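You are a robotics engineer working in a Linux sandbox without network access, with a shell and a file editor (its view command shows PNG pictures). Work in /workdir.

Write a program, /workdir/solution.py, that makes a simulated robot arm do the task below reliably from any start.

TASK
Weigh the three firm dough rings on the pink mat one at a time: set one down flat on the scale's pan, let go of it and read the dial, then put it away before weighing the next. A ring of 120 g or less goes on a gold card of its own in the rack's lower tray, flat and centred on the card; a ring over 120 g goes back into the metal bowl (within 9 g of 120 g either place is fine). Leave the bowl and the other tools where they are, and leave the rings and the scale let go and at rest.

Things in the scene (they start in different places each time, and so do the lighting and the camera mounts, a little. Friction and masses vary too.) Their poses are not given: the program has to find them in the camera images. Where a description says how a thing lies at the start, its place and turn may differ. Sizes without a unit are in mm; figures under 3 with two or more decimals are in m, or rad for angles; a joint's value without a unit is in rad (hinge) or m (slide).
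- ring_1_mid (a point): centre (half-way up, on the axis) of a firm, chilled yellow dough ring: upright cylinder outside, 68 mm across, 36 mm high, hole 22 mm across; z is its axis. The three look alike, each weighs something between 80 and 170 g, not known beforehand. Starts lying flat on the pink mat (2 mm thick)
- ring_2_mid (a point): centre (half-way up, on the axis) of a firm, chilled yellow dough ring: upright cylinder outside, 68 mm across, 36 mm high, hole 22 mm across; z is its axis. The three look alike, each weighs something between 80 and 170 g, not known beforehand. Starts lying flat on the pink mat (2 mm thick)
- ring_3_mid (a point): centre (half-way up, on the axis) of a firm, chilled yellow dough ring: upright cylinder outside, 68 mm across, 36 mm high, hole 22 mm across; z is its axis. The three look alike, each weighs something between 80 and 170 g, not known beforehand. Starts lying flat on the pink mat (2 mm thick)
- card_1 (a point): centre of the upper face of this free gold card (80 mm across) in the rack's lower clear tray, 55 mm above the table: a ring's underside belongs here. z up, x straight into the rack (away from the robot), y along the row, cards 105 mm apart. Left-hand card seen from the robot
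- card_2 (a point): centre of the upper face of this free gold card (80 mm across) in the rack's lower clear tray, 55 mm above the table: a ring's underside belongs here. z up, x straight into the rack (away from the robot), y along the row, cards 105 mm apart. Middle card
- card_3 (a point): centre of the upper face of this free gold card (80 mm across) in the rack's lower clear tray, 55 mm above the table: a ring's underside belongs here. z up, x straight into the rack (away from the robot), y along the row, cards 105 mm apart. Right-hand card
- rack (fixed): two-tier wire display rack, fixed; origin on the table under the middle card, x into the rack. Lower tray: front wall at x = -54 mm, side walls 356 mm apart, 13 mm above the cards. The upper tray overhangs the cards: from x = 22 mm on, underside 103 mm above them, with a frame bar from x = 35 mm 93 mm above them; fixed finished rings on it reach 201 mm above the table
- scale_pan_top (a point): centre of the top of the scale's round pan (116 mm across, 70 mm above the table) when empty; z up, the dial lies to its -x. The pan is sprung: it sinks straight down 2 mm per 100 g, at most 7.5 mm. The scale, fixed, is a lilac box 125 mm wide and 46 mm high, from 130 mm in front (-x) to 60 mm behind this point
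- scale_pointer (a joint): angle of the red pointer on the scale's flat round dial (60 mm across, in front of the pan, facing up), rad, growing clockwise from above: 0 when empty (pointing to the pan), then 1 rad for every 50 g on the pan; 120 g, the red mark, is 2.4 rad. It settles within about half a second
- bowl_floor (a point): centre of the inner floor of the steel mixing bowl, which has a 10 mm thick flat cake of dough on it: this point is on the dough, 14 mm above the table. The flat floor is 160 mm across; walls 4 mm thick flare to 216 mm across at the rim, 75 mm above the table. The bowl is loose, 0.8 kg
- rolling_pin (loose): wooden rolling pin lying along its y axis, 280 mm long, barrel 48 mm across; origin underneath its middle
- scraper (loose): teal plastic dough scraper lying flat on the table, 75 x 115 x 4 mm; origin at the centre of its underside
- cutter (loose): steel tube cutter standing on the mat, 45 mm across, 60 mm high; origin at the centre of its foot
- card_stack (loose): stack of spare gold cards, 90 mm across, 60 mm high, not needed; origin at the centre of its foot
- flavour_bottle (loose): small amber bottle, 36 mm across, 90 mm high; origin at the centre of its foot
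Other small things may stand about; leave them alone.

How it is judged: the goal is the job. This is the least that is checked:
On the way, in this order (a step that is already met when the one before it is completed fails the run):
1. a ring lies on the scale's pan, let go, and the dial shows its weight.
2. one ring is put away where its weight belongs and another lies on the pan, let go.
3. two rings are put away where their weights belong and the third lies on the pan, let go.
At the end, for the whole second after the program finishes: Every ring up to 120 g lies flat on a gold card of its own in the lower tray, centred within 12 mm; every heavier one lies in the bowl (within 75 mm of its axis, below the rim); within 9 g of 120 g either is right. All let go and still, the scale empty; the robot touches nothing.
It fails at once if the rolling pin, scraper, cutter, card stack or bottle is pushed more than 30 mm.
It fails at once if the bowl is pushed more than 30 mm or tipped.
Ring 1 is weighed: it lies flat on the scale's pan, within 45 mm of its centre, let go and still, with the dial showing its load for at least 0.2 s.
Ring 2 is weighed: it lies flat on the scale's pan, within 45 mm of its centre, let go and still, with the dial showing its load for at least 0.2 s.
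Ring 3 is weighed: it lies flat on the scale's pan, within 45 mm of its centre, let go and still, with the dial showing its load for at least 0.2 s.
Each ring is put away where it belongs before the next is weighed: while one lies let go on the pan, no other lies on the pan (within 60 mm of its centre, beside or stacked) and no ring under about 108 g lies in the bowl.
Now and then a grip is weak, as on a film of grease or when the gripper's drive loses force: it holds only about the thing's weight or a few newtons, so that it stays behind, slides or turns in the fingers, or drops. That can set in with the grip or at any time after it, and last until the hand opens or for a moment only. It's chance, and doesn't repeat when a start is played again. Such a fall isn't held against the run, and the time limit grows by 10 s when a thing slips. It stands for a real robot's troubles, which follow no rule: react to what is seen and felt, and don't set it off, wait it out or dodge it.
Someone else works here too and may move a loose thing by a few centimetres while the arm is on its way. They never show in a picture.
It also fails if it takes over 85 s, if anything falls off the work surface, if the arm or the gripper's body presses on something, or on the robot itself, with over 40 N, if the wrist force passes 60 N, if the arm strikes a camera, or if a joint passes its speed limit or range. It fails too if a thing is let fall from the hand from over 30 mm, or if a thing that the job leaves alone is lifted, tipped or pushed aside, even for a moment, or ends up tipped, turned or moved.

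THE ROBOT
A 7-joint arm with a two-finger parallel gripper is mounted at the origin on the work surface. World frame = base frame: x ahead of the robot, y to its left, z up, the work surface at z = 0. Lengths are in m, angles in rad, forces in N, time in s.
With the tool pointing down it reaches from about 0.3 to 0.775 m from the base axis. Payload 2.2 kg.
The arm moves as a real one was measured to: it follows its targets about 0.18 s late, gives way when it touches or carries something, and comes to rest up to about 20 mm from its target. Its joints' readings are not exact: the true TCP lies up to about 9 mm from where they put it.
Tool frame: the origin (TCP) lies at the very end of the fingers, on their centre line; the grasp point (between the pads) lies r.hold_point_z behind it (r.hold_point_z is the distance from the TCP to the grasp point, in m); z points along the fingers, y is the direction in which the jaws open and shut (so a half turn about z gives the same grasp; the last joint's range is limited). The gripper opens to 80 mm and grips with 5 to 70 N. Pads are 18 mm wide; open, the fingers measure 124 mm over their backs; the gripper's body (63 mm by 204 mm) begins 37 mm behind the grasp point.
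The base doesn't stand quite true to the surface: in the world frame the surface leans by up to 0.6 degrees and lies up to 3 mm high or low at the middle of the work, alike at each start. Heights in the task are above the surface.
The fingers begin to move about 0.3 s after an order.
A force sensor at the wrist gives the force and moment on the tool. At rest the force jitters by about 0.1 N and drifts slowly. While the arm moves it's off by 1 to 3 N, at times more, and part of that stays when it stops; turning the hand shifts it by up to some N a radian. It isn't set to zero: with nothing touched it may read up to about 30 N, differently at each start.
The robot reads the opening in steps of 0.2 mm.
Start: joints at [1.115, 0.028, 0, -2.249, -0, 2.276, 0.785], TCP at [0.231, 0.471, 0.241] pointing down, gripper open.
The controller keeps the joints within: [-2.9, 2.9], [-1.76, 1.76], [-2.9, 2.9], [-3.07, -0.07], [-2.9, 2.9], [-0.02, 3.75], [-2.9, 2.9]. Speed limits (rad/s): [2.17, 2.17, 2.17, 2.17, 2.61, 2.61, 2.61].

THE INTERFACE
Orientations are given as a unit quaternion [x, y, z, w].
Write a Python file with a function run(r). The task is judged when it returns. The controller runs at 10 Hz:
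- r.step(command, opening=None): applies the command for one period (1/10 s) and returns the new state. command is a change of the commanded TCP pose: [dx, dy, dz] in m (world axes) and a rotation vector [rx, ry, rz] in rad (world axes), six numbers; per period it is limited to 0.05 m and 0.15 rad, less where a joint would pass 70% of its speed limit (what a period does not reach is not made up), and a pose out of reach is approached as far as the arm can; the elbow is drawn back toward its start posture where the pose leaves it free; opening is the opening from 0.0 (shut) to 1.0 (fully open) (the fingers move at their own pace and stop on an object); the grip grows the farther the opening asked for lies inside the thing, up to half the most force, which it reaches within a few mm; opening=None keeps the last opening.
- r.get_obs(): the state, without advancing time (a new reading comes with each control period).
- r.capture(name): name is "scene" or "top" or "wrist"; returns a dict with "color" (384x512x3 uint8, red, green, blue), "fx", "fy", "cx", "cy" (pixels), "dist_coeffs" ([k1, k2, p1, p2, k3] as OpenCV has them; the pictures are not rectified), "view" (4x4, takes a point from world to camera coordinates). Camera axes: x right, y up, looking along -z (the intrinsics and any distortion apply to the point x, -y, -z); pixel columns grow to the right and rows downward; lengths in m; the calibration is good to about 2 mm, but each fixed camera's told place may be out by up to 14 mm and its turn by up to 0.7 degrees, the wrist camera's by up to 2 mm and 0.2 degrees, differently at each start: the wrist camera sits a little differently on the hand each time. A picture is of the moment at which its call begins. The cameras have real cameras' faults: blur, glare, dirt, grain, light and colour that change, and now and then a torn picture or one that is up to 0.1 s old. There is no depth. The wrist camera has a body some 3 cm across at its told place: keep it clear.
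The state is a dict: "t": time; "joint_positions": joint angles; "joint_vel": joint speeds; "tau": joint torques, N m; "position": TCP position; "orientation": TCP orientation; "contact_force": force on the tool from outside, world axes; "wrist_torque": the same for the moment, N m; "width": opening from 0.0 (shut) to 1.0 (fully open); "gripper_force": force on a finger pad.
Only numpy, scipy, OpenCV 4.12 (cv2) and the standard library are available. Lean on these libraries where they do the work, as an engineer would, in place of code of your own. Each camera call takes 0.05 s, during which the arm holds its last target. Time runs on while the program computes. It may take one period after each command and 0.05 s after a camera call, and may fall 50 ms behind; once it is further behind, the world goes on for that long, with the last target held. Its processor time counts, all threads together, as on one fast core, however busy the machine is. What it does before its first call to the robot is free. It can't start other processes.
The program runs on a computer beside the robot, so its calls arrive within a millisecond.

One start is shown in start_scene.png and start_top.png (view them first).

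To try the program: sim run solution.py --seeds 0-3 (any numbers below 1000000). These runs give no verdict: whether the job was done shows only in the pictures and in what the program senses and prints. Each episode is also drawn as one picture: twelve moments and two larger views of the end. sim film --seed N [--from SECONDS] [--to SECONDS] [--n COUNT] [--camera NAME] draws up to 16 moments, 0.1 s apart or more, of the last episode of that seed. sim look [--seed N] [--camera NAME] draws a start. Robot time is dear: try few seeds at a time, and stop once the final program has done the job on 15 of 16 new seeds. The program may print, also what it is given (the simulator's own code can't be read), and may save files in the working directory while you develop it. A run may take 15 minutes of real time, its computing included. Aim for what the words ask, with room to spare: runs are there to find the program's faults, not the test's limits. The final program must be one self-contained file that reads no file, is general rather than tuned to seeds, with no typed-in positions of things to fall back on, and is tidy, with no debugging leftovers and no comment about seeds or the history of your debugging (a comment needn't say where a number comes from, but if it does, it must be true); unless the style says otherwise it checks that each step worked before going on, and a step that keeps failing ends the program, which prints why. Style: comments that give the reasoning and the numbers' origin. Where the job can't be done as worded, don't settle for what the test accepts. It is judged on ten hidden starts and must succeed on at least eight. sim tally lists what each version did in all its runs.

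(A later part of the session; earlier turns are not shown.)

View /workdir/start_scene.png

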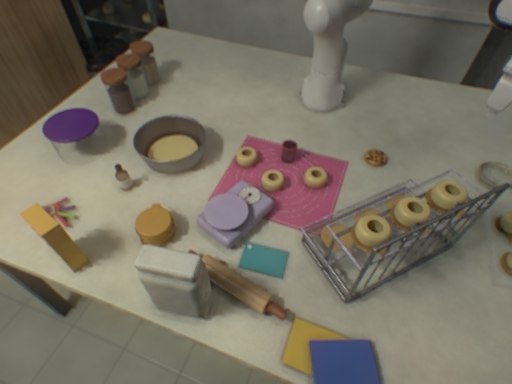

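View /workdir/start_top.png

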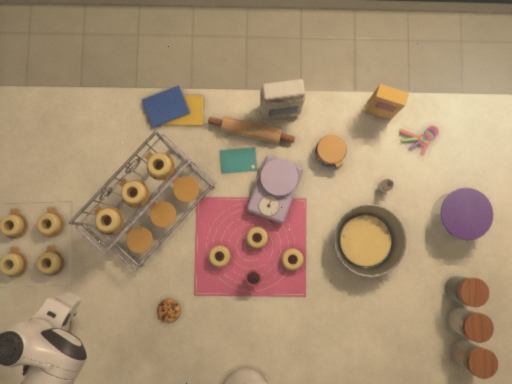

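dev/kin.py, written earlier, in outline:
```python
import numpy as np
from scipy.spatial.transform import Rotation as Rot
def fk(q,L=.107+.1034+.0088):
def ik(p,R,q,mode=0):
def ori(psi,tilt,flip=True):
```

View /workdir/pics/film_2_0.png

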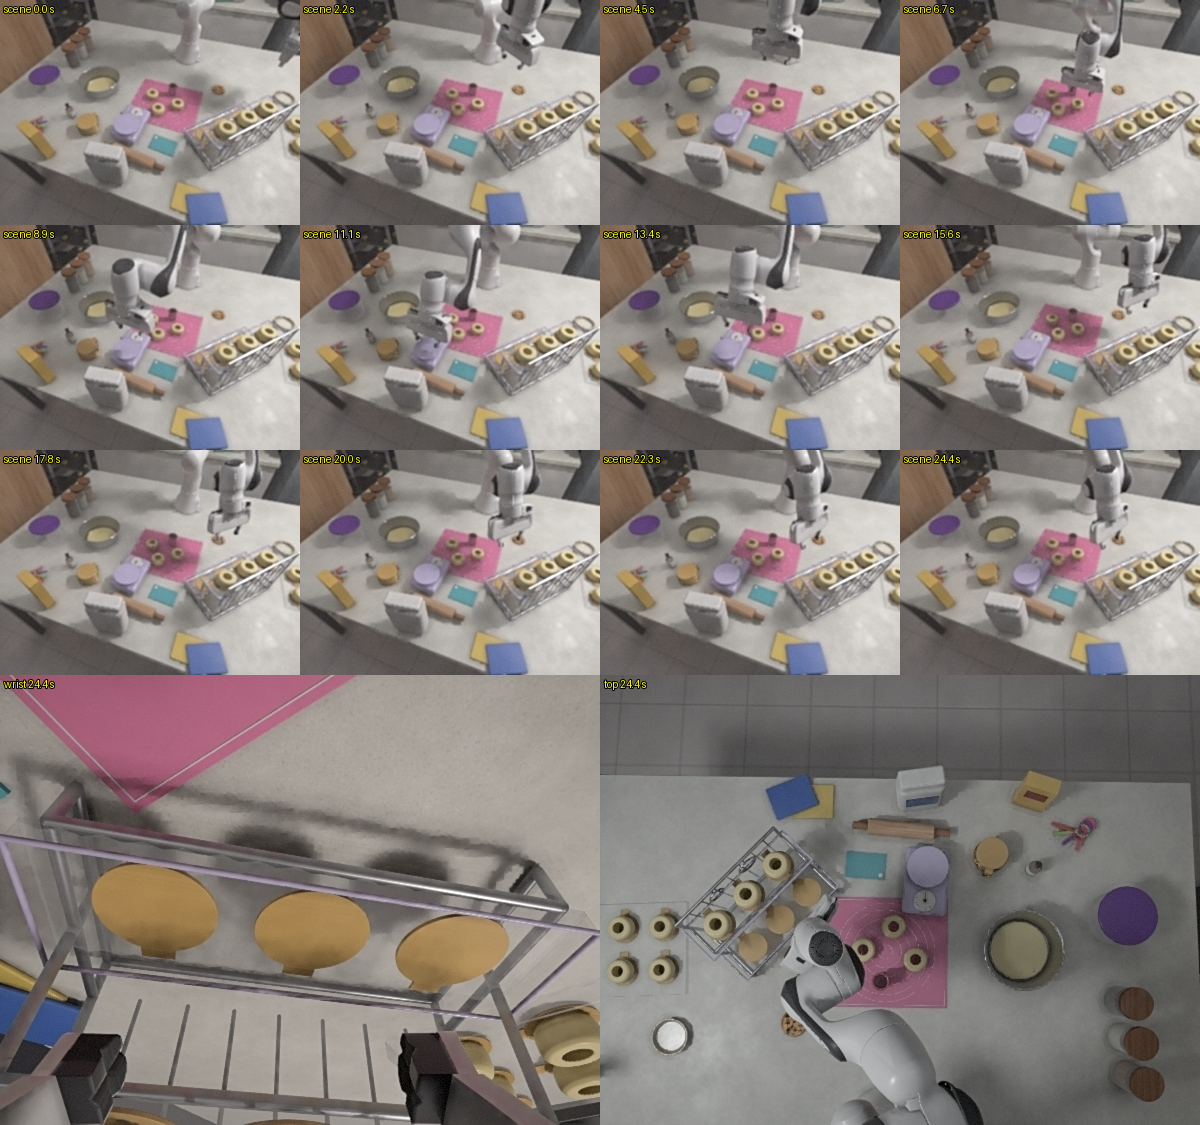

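```bash
cd /workdir; cat > dev/ctl.py <<'E'
import sys; sys.path.insert(0,'/workdir/dev')
from kin import *
LO=np.array([-2.9,-1.76,-2.9,-3.07,-2.9,-.02,-2.9])+.02;HI=np.array([2.9,1.76,2.9,-.07,2.9,3.75,2.9])-.02
VM=np.array([2.17]*4+[2.61]*3)*.07
def step(q,dp,dr,w=(0,0,.08,0,0,0,0)):
    T,J=fk(q);p=T[:3,3]+dp;R=Rot.from_rotvec(dr).as_matrix()@T[:3,:3];x=q.copy()
    P=np.linalg.pinv(J);x+=(np.eye(7)-P@J)@(np.array(w)*(q0-q))
    for i in range(25):
        x=np.clip(x,LO,HI)
        T,J=fk(x);e=np.r_[p-T[:3,3],Rot.from_matrix(R@T[:3,:3].T).as_rotvec()]
        if np.abs(e).max()<2e-5:break
        d=J.T@np.linalg.solve(J@J.T+1e-5*np.eye(6),e)
        blk=((x<=LO)&(d<0))|((x>=HI)&(d>0))
        if blk.any():
            J=J*~blk;d=J.T@np.linalg.solve(J@J.T+1e-5*np.eye(6),e)
        x+=d
    x=np.clip(x,LO,HI);s=(np.abs(x-q)/VM).max()
    return q+(x-q)/max(1,s),s
if __name__=='__main__':
    import pickle
    np.set_printoptions(precision=3,suppress=True,linewidth=200)
    log,caps,top=pickle.load(open('data/p1.pkl','rb'))
    for w in [(0,0,.08,0,0,0,0),(0,0,.08,0,.08,0,0),(0,0,.1,0,0,0,0)]:
        q=q0.copy();y=np.r_[.2309,.4711,.2387,np.radians(63.9-180),0];print(w)
        for i,(x,o) in enumerate(log):
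            q,s=step(q,x[:3]-y[:3],Rot.from_matrix(ori(*x[3:])@ori(*y[3:]).T).as_rotvec(),w);y=x
            if i%15==9 and i+2<len(log): print(round(o['t'],1),q,log[i+2][1]['joint_positions']-q,round(s,2))
E
python3 dev/ctl.py
python3 -c "
import cv2,numpy as np,pickle
log,caps,top=pickle.load(open('data/p1.pkl','rb'))
d={c[0]:c for c in caps}
f=lambda a:cv2.resize(a[...,::-1],None,fx=2,fy=2,interpolation=cv2.INTER_CUBIC)
cv2.imwrite('pics/m.png',np.vstack([np.hstack([f(d['c0'][2]['color']),f(d['c2'][2]['color'])]),np.hstack([cv2.resize(d['mat'][4]['color'][144:336,256:512,::-1],None,fx=4,fy=4,interpolation=cv2.INTER_CUBIC),cv2.resize(top['color'][110:302,30:286,::-1],None,fx=4,fy=4,interpolation=cv2.INTER_CUBIC)])]))"
```

View /workdir/pics/m.png

```text
(0, 0, 0.08, 0, 0, 0, 0)
1.1 [ 1.023 -0.164 -0.104 -2.454 -0.023  2.29   0.156] [ 0.003  0.044 -0.008  0.036  0.011 -0.013 -0.008] 0.61
2.5 [ 0.708 -0.349 -0.571 -2.524 -0.234  2.215 -1.82 ] [-0.026  0.003  0.02  -0.022  0.028  0.03  -0.005] 0.58
4.0 [ 0.431 -0.256 -0.421 -2.458 -0.131  2.22  -2.256] [-0.021 -0.008  0.025 -0.027 -0.007  0.021  0.023] 0.1
5.7 [ 0.328  0.094 -0.205 -2.556  0.04   2.648 -2.268] [ 0.002  0.01   0.003 -0.002 -0.02  -0.007  0.033] 0.05
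7.3 [ 0.237  0.205 -0.11  -2.551  0.059  2.755 -2.282] [ 0.009  0.002 -0.004 -0.007 -0.02  -0.008  0.034] 0.02
9.0 [-0.076  0.613 -0.13  -1.603  0.093  2.211 -2.495] [ 0.002 -0.014  0.004 -0.039 -0.028  0.031  0.032] 0.03
10.7 [-0.153  0.578 -0.027 -1.923  0.136  2.843 -2.553] [-0.001  0.025  0.001  0.022 -0.053 -0.006  0.06 ] 0.42
12.3 [-0.152  0.463 -0.031 -1.955  0.126  2.796 -2.544] [-0.026  0.032  0.03   0.026 -0.041  0.015  0.046] 0.21
13.9 [-0.015  0.034  0.246 -2.536  0.304  2.935 -2.831] [-0.073  0.047  0.093  0.038 -0.022 -0.014  0.042] 0.31
15.4 [ 0.475 -0.05   0.188 -2.665  0.377  2.983 -2.85 ] [-0.081  0.03   0.095  0.023  0.014 -0.014 -0.001] 0.05
17.1 [ 1.565 -0.062 -1.025 -2.631  0.27   2.969 -2.88 ] [-0.071  0.034  0.088 -0.001  0.03   0.001  0.004] 0.0
18.8 [ 2.175 -0.221 -1.883 -2.496 -0.051  2.902 -2.857] [-0.028  0.043  0.04  -0.033  0.031  0.02  -0.019] 0.2
20.2 [ 2.096 -0.304 -1.839 -2.483 -0.307  2.885 -2.674] [ 0.047  0.081 -0.013 -0.036  0.167  0.034 -0.122] 0.07
21.9 [ 2.003 -0.503 -1.774 -2.429 -0.515  2.752 -2.808] [ 0.035  0.083 -0.015 -0.035  0.111  0.047 -0.041] 0.04
(0, 0, 0.08, 0, 0.08, 0, 0)
1.1 [ 1.023 -0.164 -0.103 -2.454 -0.023  2.29   0.156] [ 0.003  0.044 -0.009  0.036  0.011 -0.013 -0.008] 0.61
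2.5 [ 0.678 -0.343 -0.542 -2.525 -0.22   2.217 -1.831] [ 0.004 -0.003 -0.009 -0.021  0.014  0.028  0.006] 0.59
4.0 [ 0.382 -0.251 -0.374 -2.458 -0.114  2.221 -2.268] [ 0.028 -0.013 -0.022 -0.027 -0.023  0.019  0.036] 0.1
5.7 [ 0.293  0.093 -0.171 -2.556  0.033  2.648 -2.263] [ 0.037  0.011 -0.031 -0.002 -0.013 -0.007  0.028] 0.05
7.3 [ 0.209  0.204 -0.084 -2.551  0.045  2.756 -2.272] [ 0.037  0.003 -0.029 -0.006 -0.006 -0.009  0.024] 0.02
9.0 [-0.1    0.611 -0.101 -1.604  0.072  2.212 -2.483] [ 0.026 -0.012 -0.025 -0.039 -0.007  0.03   0.02 ] 0.04
10.7 [-0.182  0.577  0.    -1.924  0.094  2.844 -2.524] [ 0.029  0.025 -0.027  0.023 -0.011 -0.008  0.031] 0.42
12.3 [-0.211  0.463  0.027 -1.957  0.062  2.798 -2.5  ] [ 0.034  0.032 -0.028  0.027  0.023  0.013  0.001] 0.21
13.9 [-0.101  0.035  0.331 -2.537  0.294  2.936 -2.823] [ 0.013  0.046  0.008  0.039 -0.012 -0.015  0.034] 0.31
15.4 [ 0.499 -0.05   0.163 -2.665  0.372  2.983 -2.846] [-0.105  0.03   0.121  0.023  0.019 -0.014 -0.005] 0.06
17.1 [ 1.564 -0.062 -1.025 -2.631  0.27   2.969 -2.88 ] [-0.071  0.034  0.088 -0.002  0.03   0.001  0.004] 0.0
18.8 [ 2.175 -0.222 -1.883 -2.496 -0.053  2.902 -2.855] [-0.027  0.044  0.04  -0.033  0.034  0.021 -0.021] 0.19
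20.2 [ 2.119 -0.277 -1.853 -2.487 -0.224  2.892 -2.734] [ 0.025  0.054  0.001 -0.032  0.085  0.027 -0.062] 0.03
21.9 [ 2.02  -0.455 -1.784 -2.437 -0.413  2.773 -2.88 ] [ 0.018  0.035 -0.005 -0.026  0.009  0.027  0.031] 0.0
(0, 0, 0.1, 0, 0, 0, 0)
1.1 [ 1.021 -0.164 -0.101 -2.454 -0.023  2.29   0.156] [ 0.005  0.044 -0.011  0.036  0.01  -0.013 -0.007] 0.61
2.5 [ 0.67  -0.342 -0.534 -2.525 -0.216  2.218 -1.834] [ 0.012 -0.005 -0.017 -0.021  0.01   0.027  0.009] 0.59
4.0 [ 0.353 -0.249 -0.346 -2.458 -0.105  2.222 -2.275] [ 0.057 -0.016 -0.051 -0.027 -0.033  0.018  0.043] 0.11
5.7 [ 0.256  0.092 -0.135 -2.556  0.026  2.648 -2.258] [ 0.074  0.011 -0.067 -0.002 -0.006 -0.007  0.023] 0.05
7.3 [ 0.186  0.204 -0.064 -2.552  0.034  2.756 -2.264] [ 0.059  0.003 -0.05  -0.006  0.005 -0.009  0.016] 0.02
9.0 [-0.105  0.611 -0.096 -1.604  0.069  2.212 -2.481] [ 0.031 -0.012 -0.031 -0.039 -0.003  0.03   0.018] 0.03
10.7 [-0.175  0.578 -0.007 -1.924  0.105  2.844 -2.531] [ 0.021  0.025 -0.019  0.023 -0.022 -0.008  0.038] 0.42
12.3 [-0.173  0.463 -0.011 -1.956  0.104  2.797 -2.529] [-0.005  0.032  0.01   0.027 -0.019  0.014  0.03 ] 0.21
13.9 [-0.028  0.034  0.259 -2.536  0.302  2.935 -2.83 ] [-0.06   0.047  0.08   0.038 -0.021 -0.014  0.04 ] 0.31
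15.4 [ 0.491 -0.05   0.17  -2.665  0.373  2.983 -2.847] [-0.098  0.03   0.113  0.023  0.018 -0.014 -0.004] 0.06
17.1 [ 1.564 -0.062 -1.024 -2.631  0.27   2.969 -2.88 ] [-0.07   0.034  0.088 -0.001  0.03   0.001  0.004] 0.0
18.8 [ 2.17  -0.225 -1.88  -2.496 -0.064  2.902 -2.847] [-0.023  0.047  0.038 -0.033  0.045  0.021 -0.029] 0.22
20.2 [ 2.083 -0.322 -1.833 -2.479 -0.36   2.878 -2.635] [ 0.061  0.099 -0.02  -0.04   0.221  0.04  -0.161] 0.08
21.9 [ 1.99  -0.543 -1.766 -2.421 -0.594  2.732 -2.752] [ 0.048  0.123 -0.023 -0.043  0.19   0.068 -0.096] 0.06
```

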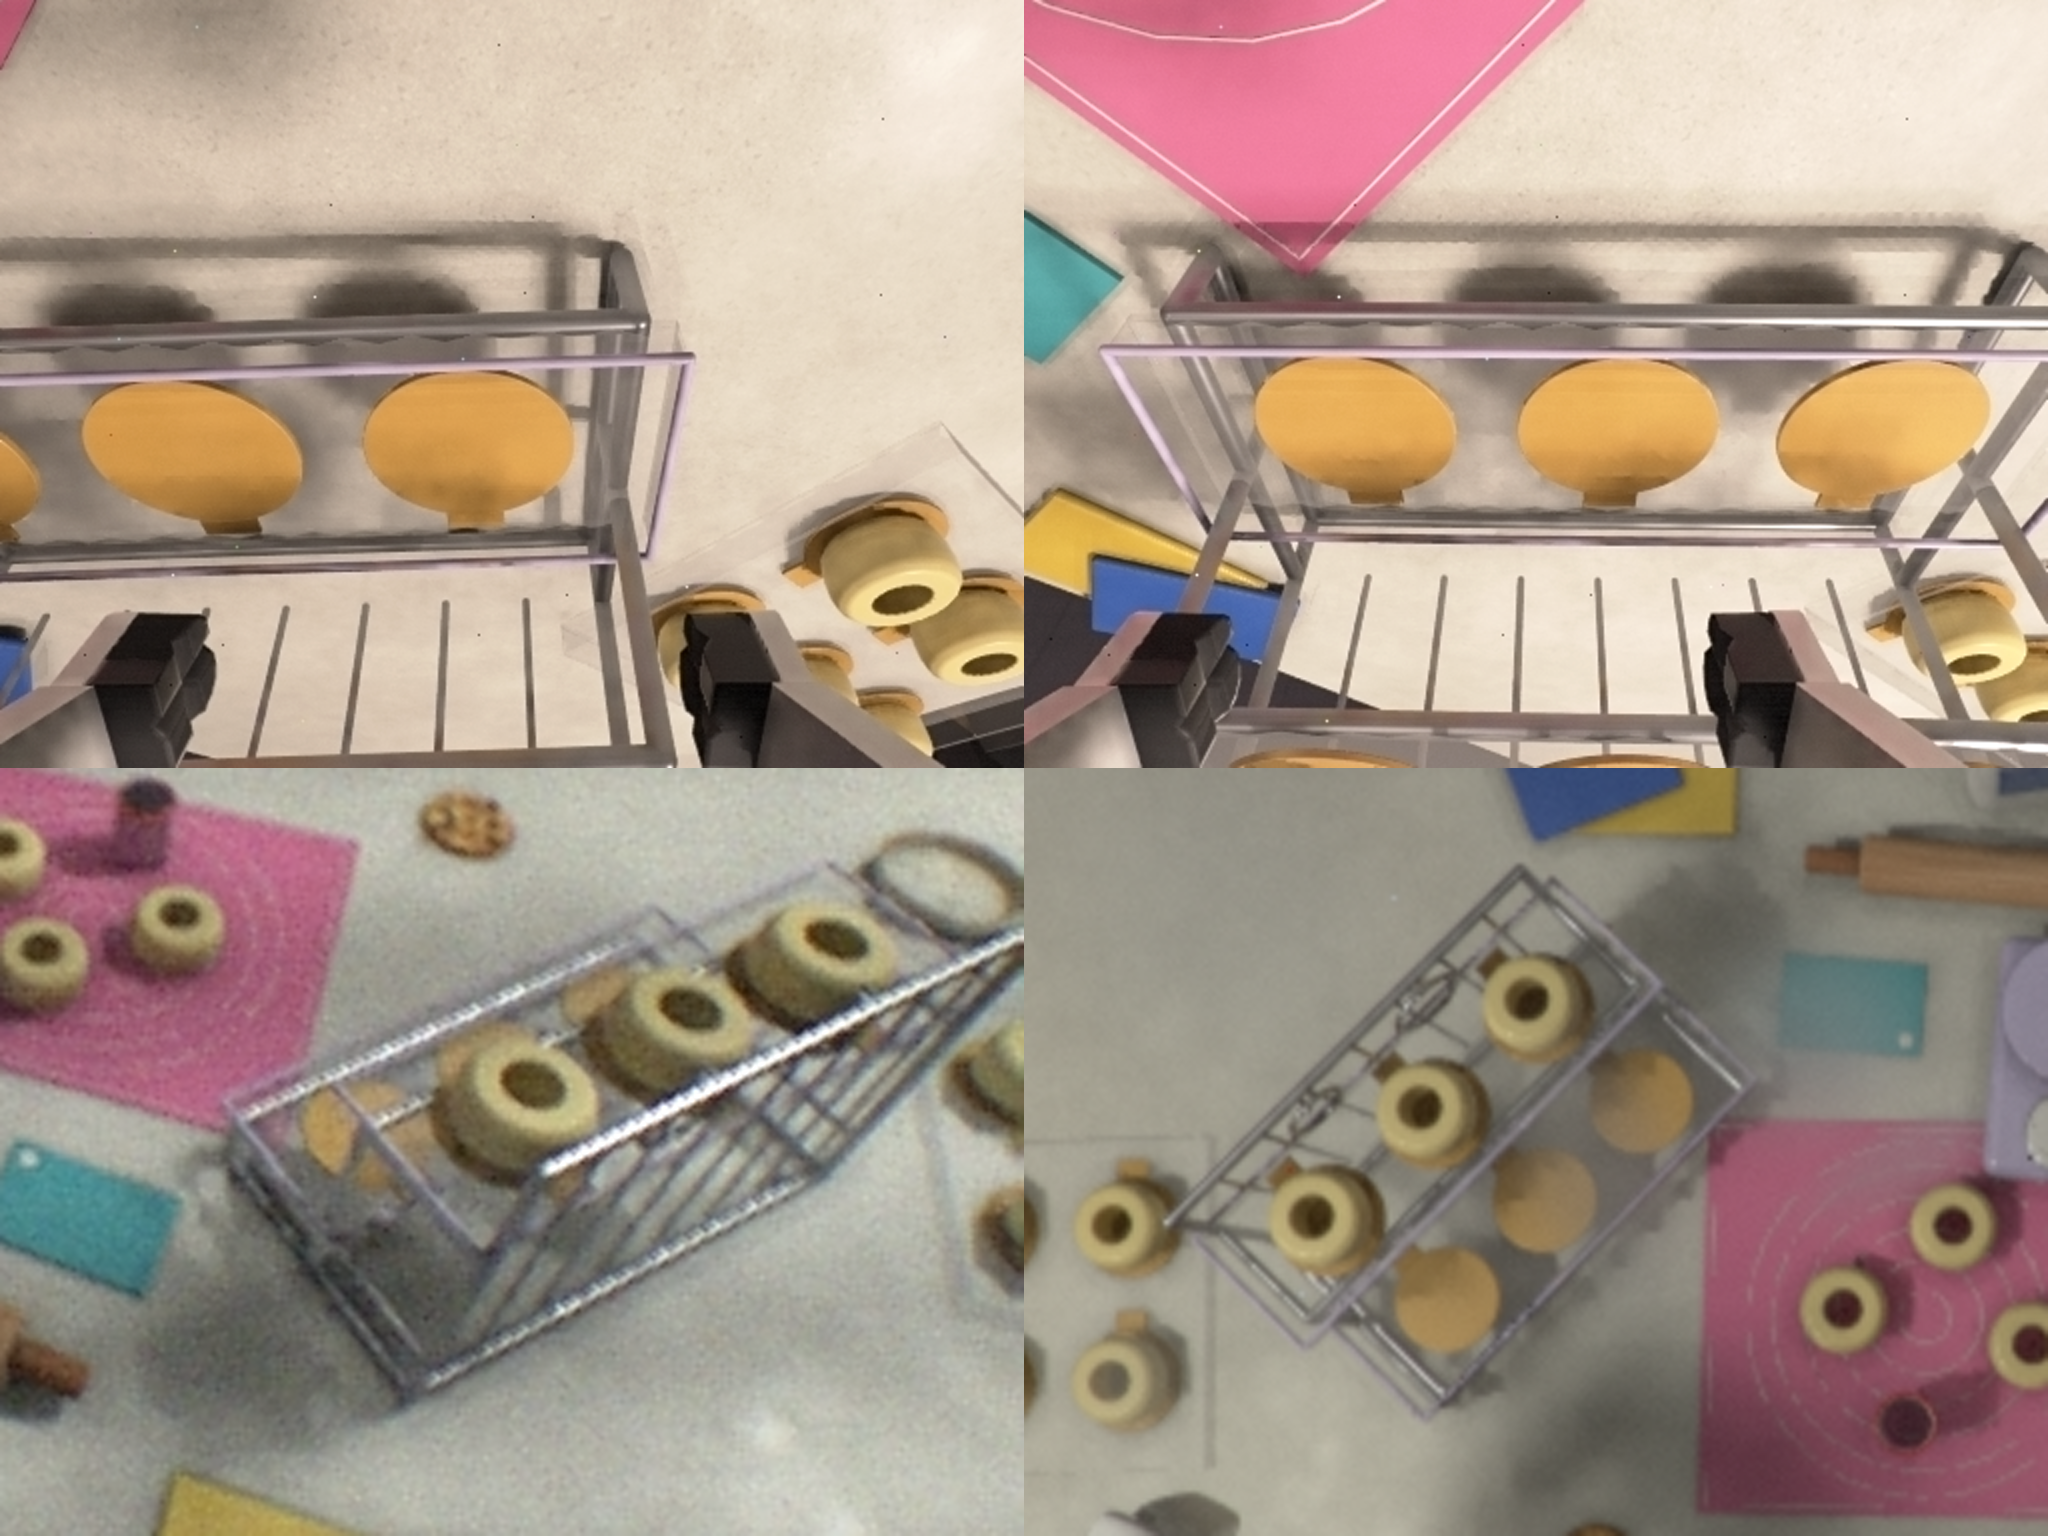

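```bash
cd /workdir; cat > dev/plan.py <<'E'
from ctl import *
np.set_printoptions(precision=2,suppress=True,linewidth=200)
def trial(c,psi,k,t,dl,back=.07,verbose=0):
    psi=np.radians(psi);t=np.radians(t);ps=psi-np.radians(dl)
    ax=np.array([np.cos(ps),np.sin(ps),0]);card=np.r_[c,.07]+k*.105*np.array([-np.sin(psi),np.cos(psi),0])
    y=np.array([.68,-.13,.09,-.15,0]);q=ik(y[:3],ori(*y[3:]),np.array([-.1,.6,0,-1.6,0,2.2,-2.4]))
    W=[(np.r_[y[:4],t],20),(np.r_[.66,-.12,.12,-.15,t],6),(np.r_[card-back*ax+[0,0,.035],ps,t],24),(None,6),(np.r_[card+[0,0,.03],ps,t],9),(None,5),(np.r_[card,ps,t],10),(None,10),(np.r_[card-.08*ax+[0,0,.06],ps,t],10),(None,5),(np.array([.45,0,.13,0,0]),18)]
    sm=0;q7=0;out=[];lost=0
    for j,(b,n) in enumerate(W):
        a=y.copy();b=a if b is None else b
        for i in range(1,n+1):
            x=a+(b-a)*(.5-.5*np.cos(np.pi*i/n))
            q,s=step(q,x[:3]-y[:3],Rot.from_matrix(ori(*x[3:])@ori(*y[3:]).T).as_rotvec());y=x;sm=max(sm,s);q7=min(q7,q[6])
        if verbose:print(j,q,sm)
        if j==7:qc=q.copy()
    return sm,q7,qc,np.linalg.norm(fk(q)[0][:3,3]-y[:3])*1e3
if __name__=='__main__':
  for t,dl in [(25,0),(25,10),(33,0),(33,10),(33,18),(40,0),(40,10),(40,20)]:
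    print('tilt',t,'delta',dl)
    for c,psi in [((.53,.28),46),((.53,.28),60),((.50,.33),58)]:
        for k in (1,0,-1):
            sm,q7,qc,l=trial(c,psi,k,t,dl);print('  ',c,psi,k,'sat %.2f q7 %.2f lost %.0f'%(sm,q7,l),qc)
E
cd dev; python3 plan.py
```

```text
tilt 25 delta 0
   (0.53, 0.28) 46 1 sat 0.52 q7 -2.55 lost 0 [ 0.46  0.48  0.16 -2.39 -0.11  3.29 -2.46]
   (0.53, 0.28) 46 0 sat 0.56 q7 -2.76 lost 0 [ 0.08  0.54  0.35 -2.29 -0.11  3.2  -2.69]
   (0.53, 0.28) 46 -1 sat 0.48 q7 -2.88 lost 0 [-0.17  0.64  0.46 -2.13 -0.13  3.08 -2.88]
   (0.53, 0.28) 60 1 sat 0.87 q7 -2.81 lost 0 [ 0.08  0.49  0.45 -2.44 -0.31  3.26 -2.65]
   (0.53, 0.28) 60 0 sat 0.60 q7 -2.88 lost 0 [-0.18  0.61  0.57 -2.26 -0.27  3.11 -2.88]
   (0.53, 0.28) 60 -1 sat 0.44 q7 -2.88 lost 0 [-0.4   0.81  0.69 -1.99 -0.5   2.89 -2.88]
   (0.5, 0.33) 58 1 sat 1.15 q7 -2.66 lost 10 [ 0.38  0.48  0.29 -2.41 -0.23  3.28 -2.51]
   (0.5, 0.33) 58 0 sat 0.61 q7 -2.88 lost 0 [ 0.07  0.56  0.45 -2.28 -0.1   3.17 -2.85]
   (0.5, 0.33) 58 -1 sat 0.47 q7 -2.88 lost 0 [-0.18  0.7   0.56 -2.07 -0.29  3.   -2.88]
tilt 25 delta 10
   (0.53, 0.28) 46 1 sat 0.57 q7 -2.46 lost 0 [ 0.71  0.47 -0.01 -2.39  0.14  3.29 -2.44]
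   (0.53, 0.28) 46 0 sat 0.38 q7 -2.54 lost 0 [ 0.29  0.52  0.16 -2.3  -0.08  3.24 -2.48]
   (0.53, 0.28) 46 -1 sat 0.40 q7 -2.88 lost 0 [ 0.02  0.6   0.3  -2.15  0.01  3.14 -2.76]
   (0.53, 0.28) 60 1 sat 0.97 q7 -2.64 lost 0 [ 0.32  0.45  0.24 -2.46 -0.24  3.31 -2.46]
   (0.53, 0.28) 60 0 sat 0.57 q7 -2.88 lost 0 [ 0.01  0.55  0.42 -2.29 -0.1   3.18 -2.8 ]
   (0.53, 0.28) 60 -1 sat 0.44 q7 -2.88 lost 0 [-0.18  0.7   0.49 -2.04 -0.2   3.01 -2.88]
   (0.5, 0.33) 58 1 sat 0.76 q7 -2.53 lost 0 [ 0.63  0.45  0.11 -2.43 -0.01  3.31 -2.47]
   (0.5, 0.33) 58 0 sat 0.52 q7 -2.65 lost 0 [ 0.25  0.53  0.29 -2.3  -0.13  3.22 -2.59]
   (0.5, 0.33) 58 -1 sat 0.43 q7 -2.88 lost 0 [ 0.04  0.63  0.37 -2.1  -0.01  3.09 -2.88]
tilt 33 delta 0
   (0.53, 0.28) 46 1 sat 2.84 q7 -2.52 lost 82 [ 0.48  0.52  0.11 -2.43 -0.21  3.51 -2.39]
   (0.53, 0.28) 46 0 sat 0.86 q7 -2.54 lost 0 [ 0.08  0.59  0.25 -2.3  -0.56  3.42 -2.32]
   (0.53, 0.28) 46 -1 sat 0.46 q7 -2.72 lost 0 [-0.33  0.72  0.54 -2.16 -0.49  3.24 -2.64]
   (0.53, 0.28) 60 1 sat 2.93 q7 -2.55 lost 70 [ 0.2   0.53  0.23 -2.43 -0.73  3.49 -2.28]
   (0.53, 0.28) 60 0 sat 0.56 q7 -2.75 lost 0 [-0.32  0.7   0.62 -2.27 -0.64  3.26 -2.64]
   (0.53, 0.28) 60 -1 sat 0.47 q7 -2.88 lost 0 [-0.52  0.89  0.77 -2.03 -0.6   3.02 -2.88]
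   (0.5, 0.33) 58 1 sat 3.32 q7 -2.53 lost 100 [ 0.46  0.52  0.16 -2.44 -0.44  3.51 -2.34]
   (0.5, 0.33) 58 0 sat 0.61 q7 -2.59 lost 0 [-0.01  0.63  0.42 -2.28 -0.69  3.35 -2.39]
   (0.5, 0.33) 58 -1 sat 0.45 q7 -2.88 lost 0 [-0.31  0.78  0.65 -2.11 -0.41  3.16 -2.86]
tilt 33 delta 10
   (0.53, 0.28) 46 1 sat 2.06 q7 -2.53 lost 32 [ 0.64  0.52  0.07 -2.43  0.17  3.53 -2.47]
   (0.53, 0.28) 46 0 sat 1.22 q7 -2.49 lost 6 [ 0.3   0.56  0.12 -2.35 -0.22  3.47 -2.37]
   (0.53, 0.28) 46 -1 sat 0.41 q7 -2.56 lost 0 [-0.09  0.65  0.31 -2.18 -0.45  3.34 -2.41]
   (0.53, 0.28) 60 1 sat 3.84 q7 -2.52 lost 93 [ 0.4   0.5   0.13 -2.49 -0.37  3.55 -2.35]
   (0.53, 0.28) 60 0 sat 0.59 q7 -2.57 lost 0 [-0.04  0.61  0.35 -2.28 -0.65  3.38 -2.35]
   (0.53, 0.28) 60 -1 sat 0.41 q7 -2.87 lost 0 [-0.33  0.78  0.6  -2.08 -0.38  3.17 -2.81]
   (0.5, 0.33) 58 1 sat 4.70 q7 -2.53 lost 153 [ 0.62  0.5   0.1  -2.47 -0.07  3.54 -2.42]
   (0.5, 0.33) 58 0 sat 1.29 q7 -2.52 lost 12 [ 0.26  0.57  0.19 -2.32 -0.45  3.44 -2.33]
   (0.5, 0.33) 58 -1 sat 0.43 q7 -2.64 lost 0 [-0.13  0.71  0.46 -2.13 -0.48  3.26 -2.55]
tilt 33 delta 18
   (0.53, 0.28) 46 1 sat 2.56 q7 -2.84 lost 72 [ 0.76  0.53  0.03 -2.4   0.48  3.52 -2.56]
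   (0.53, 0.28) 46 0 sat 0.41 q7 -2.49 lost 0 [ 0.45  0.55  0.05 -2.35  0.08  3.48 -2.44]
   (0.53, 0.28) 46 -1 sat 0.46 q7 -2.49 lost 0 [ 0.11  0.62  0.16 -2.2  -0.24  3.38 -2.38]
   (0.53, 0.28) 60 1 sat 4.51 q7 -2.51 lost 122 [ 0.52  0.49  0.09 -2.51 -0.09  3.57 -2.41]
   (0.53, 0.28) 60 0 sat 1.14 q7 -2.52 lost 4 [ 0.18  0.57  0.19 -2.32 -0.44  3.44 -2.33]
   (0.53, 0.28) 60 -1 sat 0.40 q7 -2.64 lost 0 [-0.18  0.72  0.44 -2.1  -0.42  3.25 -2.57]
   (0.5, 0.33) 58 1 sat 3.74 q7 -2.61 lost 150 [ 0.74  0.5   0.07 -2.46  0.22  3.55 -2.49]
   (0.5, 0.33) 58 0 sat 1.30 q7 -2.50 lost 9 [ 0.43  0.55  0.11 -2.35 -0.15  3.47 -2.39]
   (0.5, 0.33) 58 -1 sat 0.41 q7 -2.54 lost 0 [ 0.07  0.66  0.28 -2.15 -0.39  3.33 -2.41]
tilt 40 delta 0
   (0.53, 0.28) 46 1 sat 4.69 q7 -2.76 lost 104 [ 0.38  0.55  0.19 -2.46 -0.16  3.69 -2.46]
   (0.53, 0.28) 46 0 sat 2.80 q7 -2.47 lost 49 [ 0.18  0.63  0.12 -2.31 -0.6   3.63 -2.27]
   (0.53, 0.28) 46 -1 sat 0.57 q7 -2.46 lost 0 [-0.29  0.77  0.41 -2.09 -0.97  3.42 -2.21]
   (0.53, 0.28) 60 1 sat 4.47 q7 -2.49 lost 120 [ 0.29  0.58  0.12 -2.44 -0.69  3.71 -2.31]
   (0.53, 0.28) 60 0 sat 1.97 q7 -2.46 lost 41 [-0.21  0.74  0.42 -2.17 -1.15  3.46 -2.16]
   (0.53, 0.28) 60 -1 sat 0.57 q7 -2.88 lost 0 [-0.61  0.99  0.82 -2.04 -0.7   3.12 -2.88]
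   (0.5, 0.33) 58 1 sat 4.63 q7 -2.66 lost 128 [ 0.45  0.58  0.16 -2.46 -0.38  3.71 -2.42]
   (0.5, 0.33) 58 0 sat 3.80 q7 -2.46 lost 94 [ 0.17  0.66  0.18 -2.25 -0.86  3.59 -2.19]
   (0.5, 0.33) 58 -1 sat 0.48 q7 -2.62 lost 0 [-0.41  0.89  0.67 -2.08 -0.85  3.27 -2.55]
tilt 40 delta 10
   (0.53, 0.28) 46 1 sat 7.32 q7 -2.60 lost 66 [ 0.66  0.49 -0.01 -2.48  0.05  3.69 -2.35]
   (0.53, 0.28) 46 0 sat 2.26 q7 -2.49 lost 38 [ 0.33  0.61  0.08 -2.37 -0.23  3.66 -2.37]
   (0.53, 0.28) 46 -1 sat 1.37 q7 -2.45 lost 9 [ 0.01  0.69  0.16 -2.18 -0.61  3.55 -2.24]
   (0.53, 0.28) 60 1 sat 4.12 q7 -2.88 lost 72 [ 0.22  0.56  0.28 -2.52 -0.21  3.71 -2.56]
   (0.53, 0.28) 60 0 sat 3.13 q7 -2.46 lost 41 [ 0.12  0.65  0.15 -2.28 -0.76  3.61 -2.22]
   (0.53, 0.28) 60 -1 sat 0.48 q7 -2.53 lost 0 [-0.41  0.86  0.6  -2.04 -0.85  3.3  -2.46]
   (0.5, 0.33) 58 1 sat 9.51 q7 -2.79 lost 123 [ 0.48  0.49  0.15 -2.51 -0.11  3.7  -2.41]
   (0.5, 0.33) 58 0 sat 3.00 q7 -2.49 lost 68 [ 0.33  0.62  0.11 -2.34 -0.45  3.64 -2.32]
   (0.5, 0.33) 58 -1 sat 1.16 q7 -2.46 lost 2 [-0.05  0.74  0.3  -2.09 -0.85  3.46 -2.19]
tilt 40 delta 20
   (0.53, 0.28) 46 1 sat 3.61 q7 -2.85 lost 38 [ 0.8   0.55 -0.12 -2.45  0.29  3.69 -2.34]
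   (0.53, 0.28) 46 0 sat 1.14 q7 -2.48 lost 3 [ 0.53  0.6  -0.04 -2.37  0.04  3.67 -2.34]
   (0.53, 0.28) 46 -1 sat 0.90 q7 -2.46 lost 0 [ 0.19  0.66  0.08 -2.23 -0.21  3.58 -2.35]
   (0.53, 0.28) 60 1 sat 3.83 q7 -2.62 lost 72 [ 0.33  0.41  0.18 -2.56 -0.09  3.72 -2.39]
   (0.53, 0.28) 60 0 sat 2.54 q7 -2.48 lost 44 [ 0.27  0.61  0.09 -2.35 -0.37  3.65 -2.33]
   (0.53, 0.28) 60 -1 sat 0.97 q7 -2.46 lost 0 [-0.07  0.74  0.26 -2.08 -0.73  3.47 -2.22]
   (0.5, 0.33) 58 1 sat 4.97 q7 -2.74 lost 82 [ 0.75  0.42 -0.06 -2.54  0.11  3.71 -2.34]
   (0.5, 0.33) 58 0 sat 1.83 q7 -2.55 lost 20 [ 0.46  0.6   0.09 -2.37 -0.09  3.67 -2.41]
   (0.5, 0.33) 58 -1 sat 1.28 q7 -2.47 lost 7 [ 0.18  0.69  0.14 -2.17 -0.44  3.54 -2.29]
```

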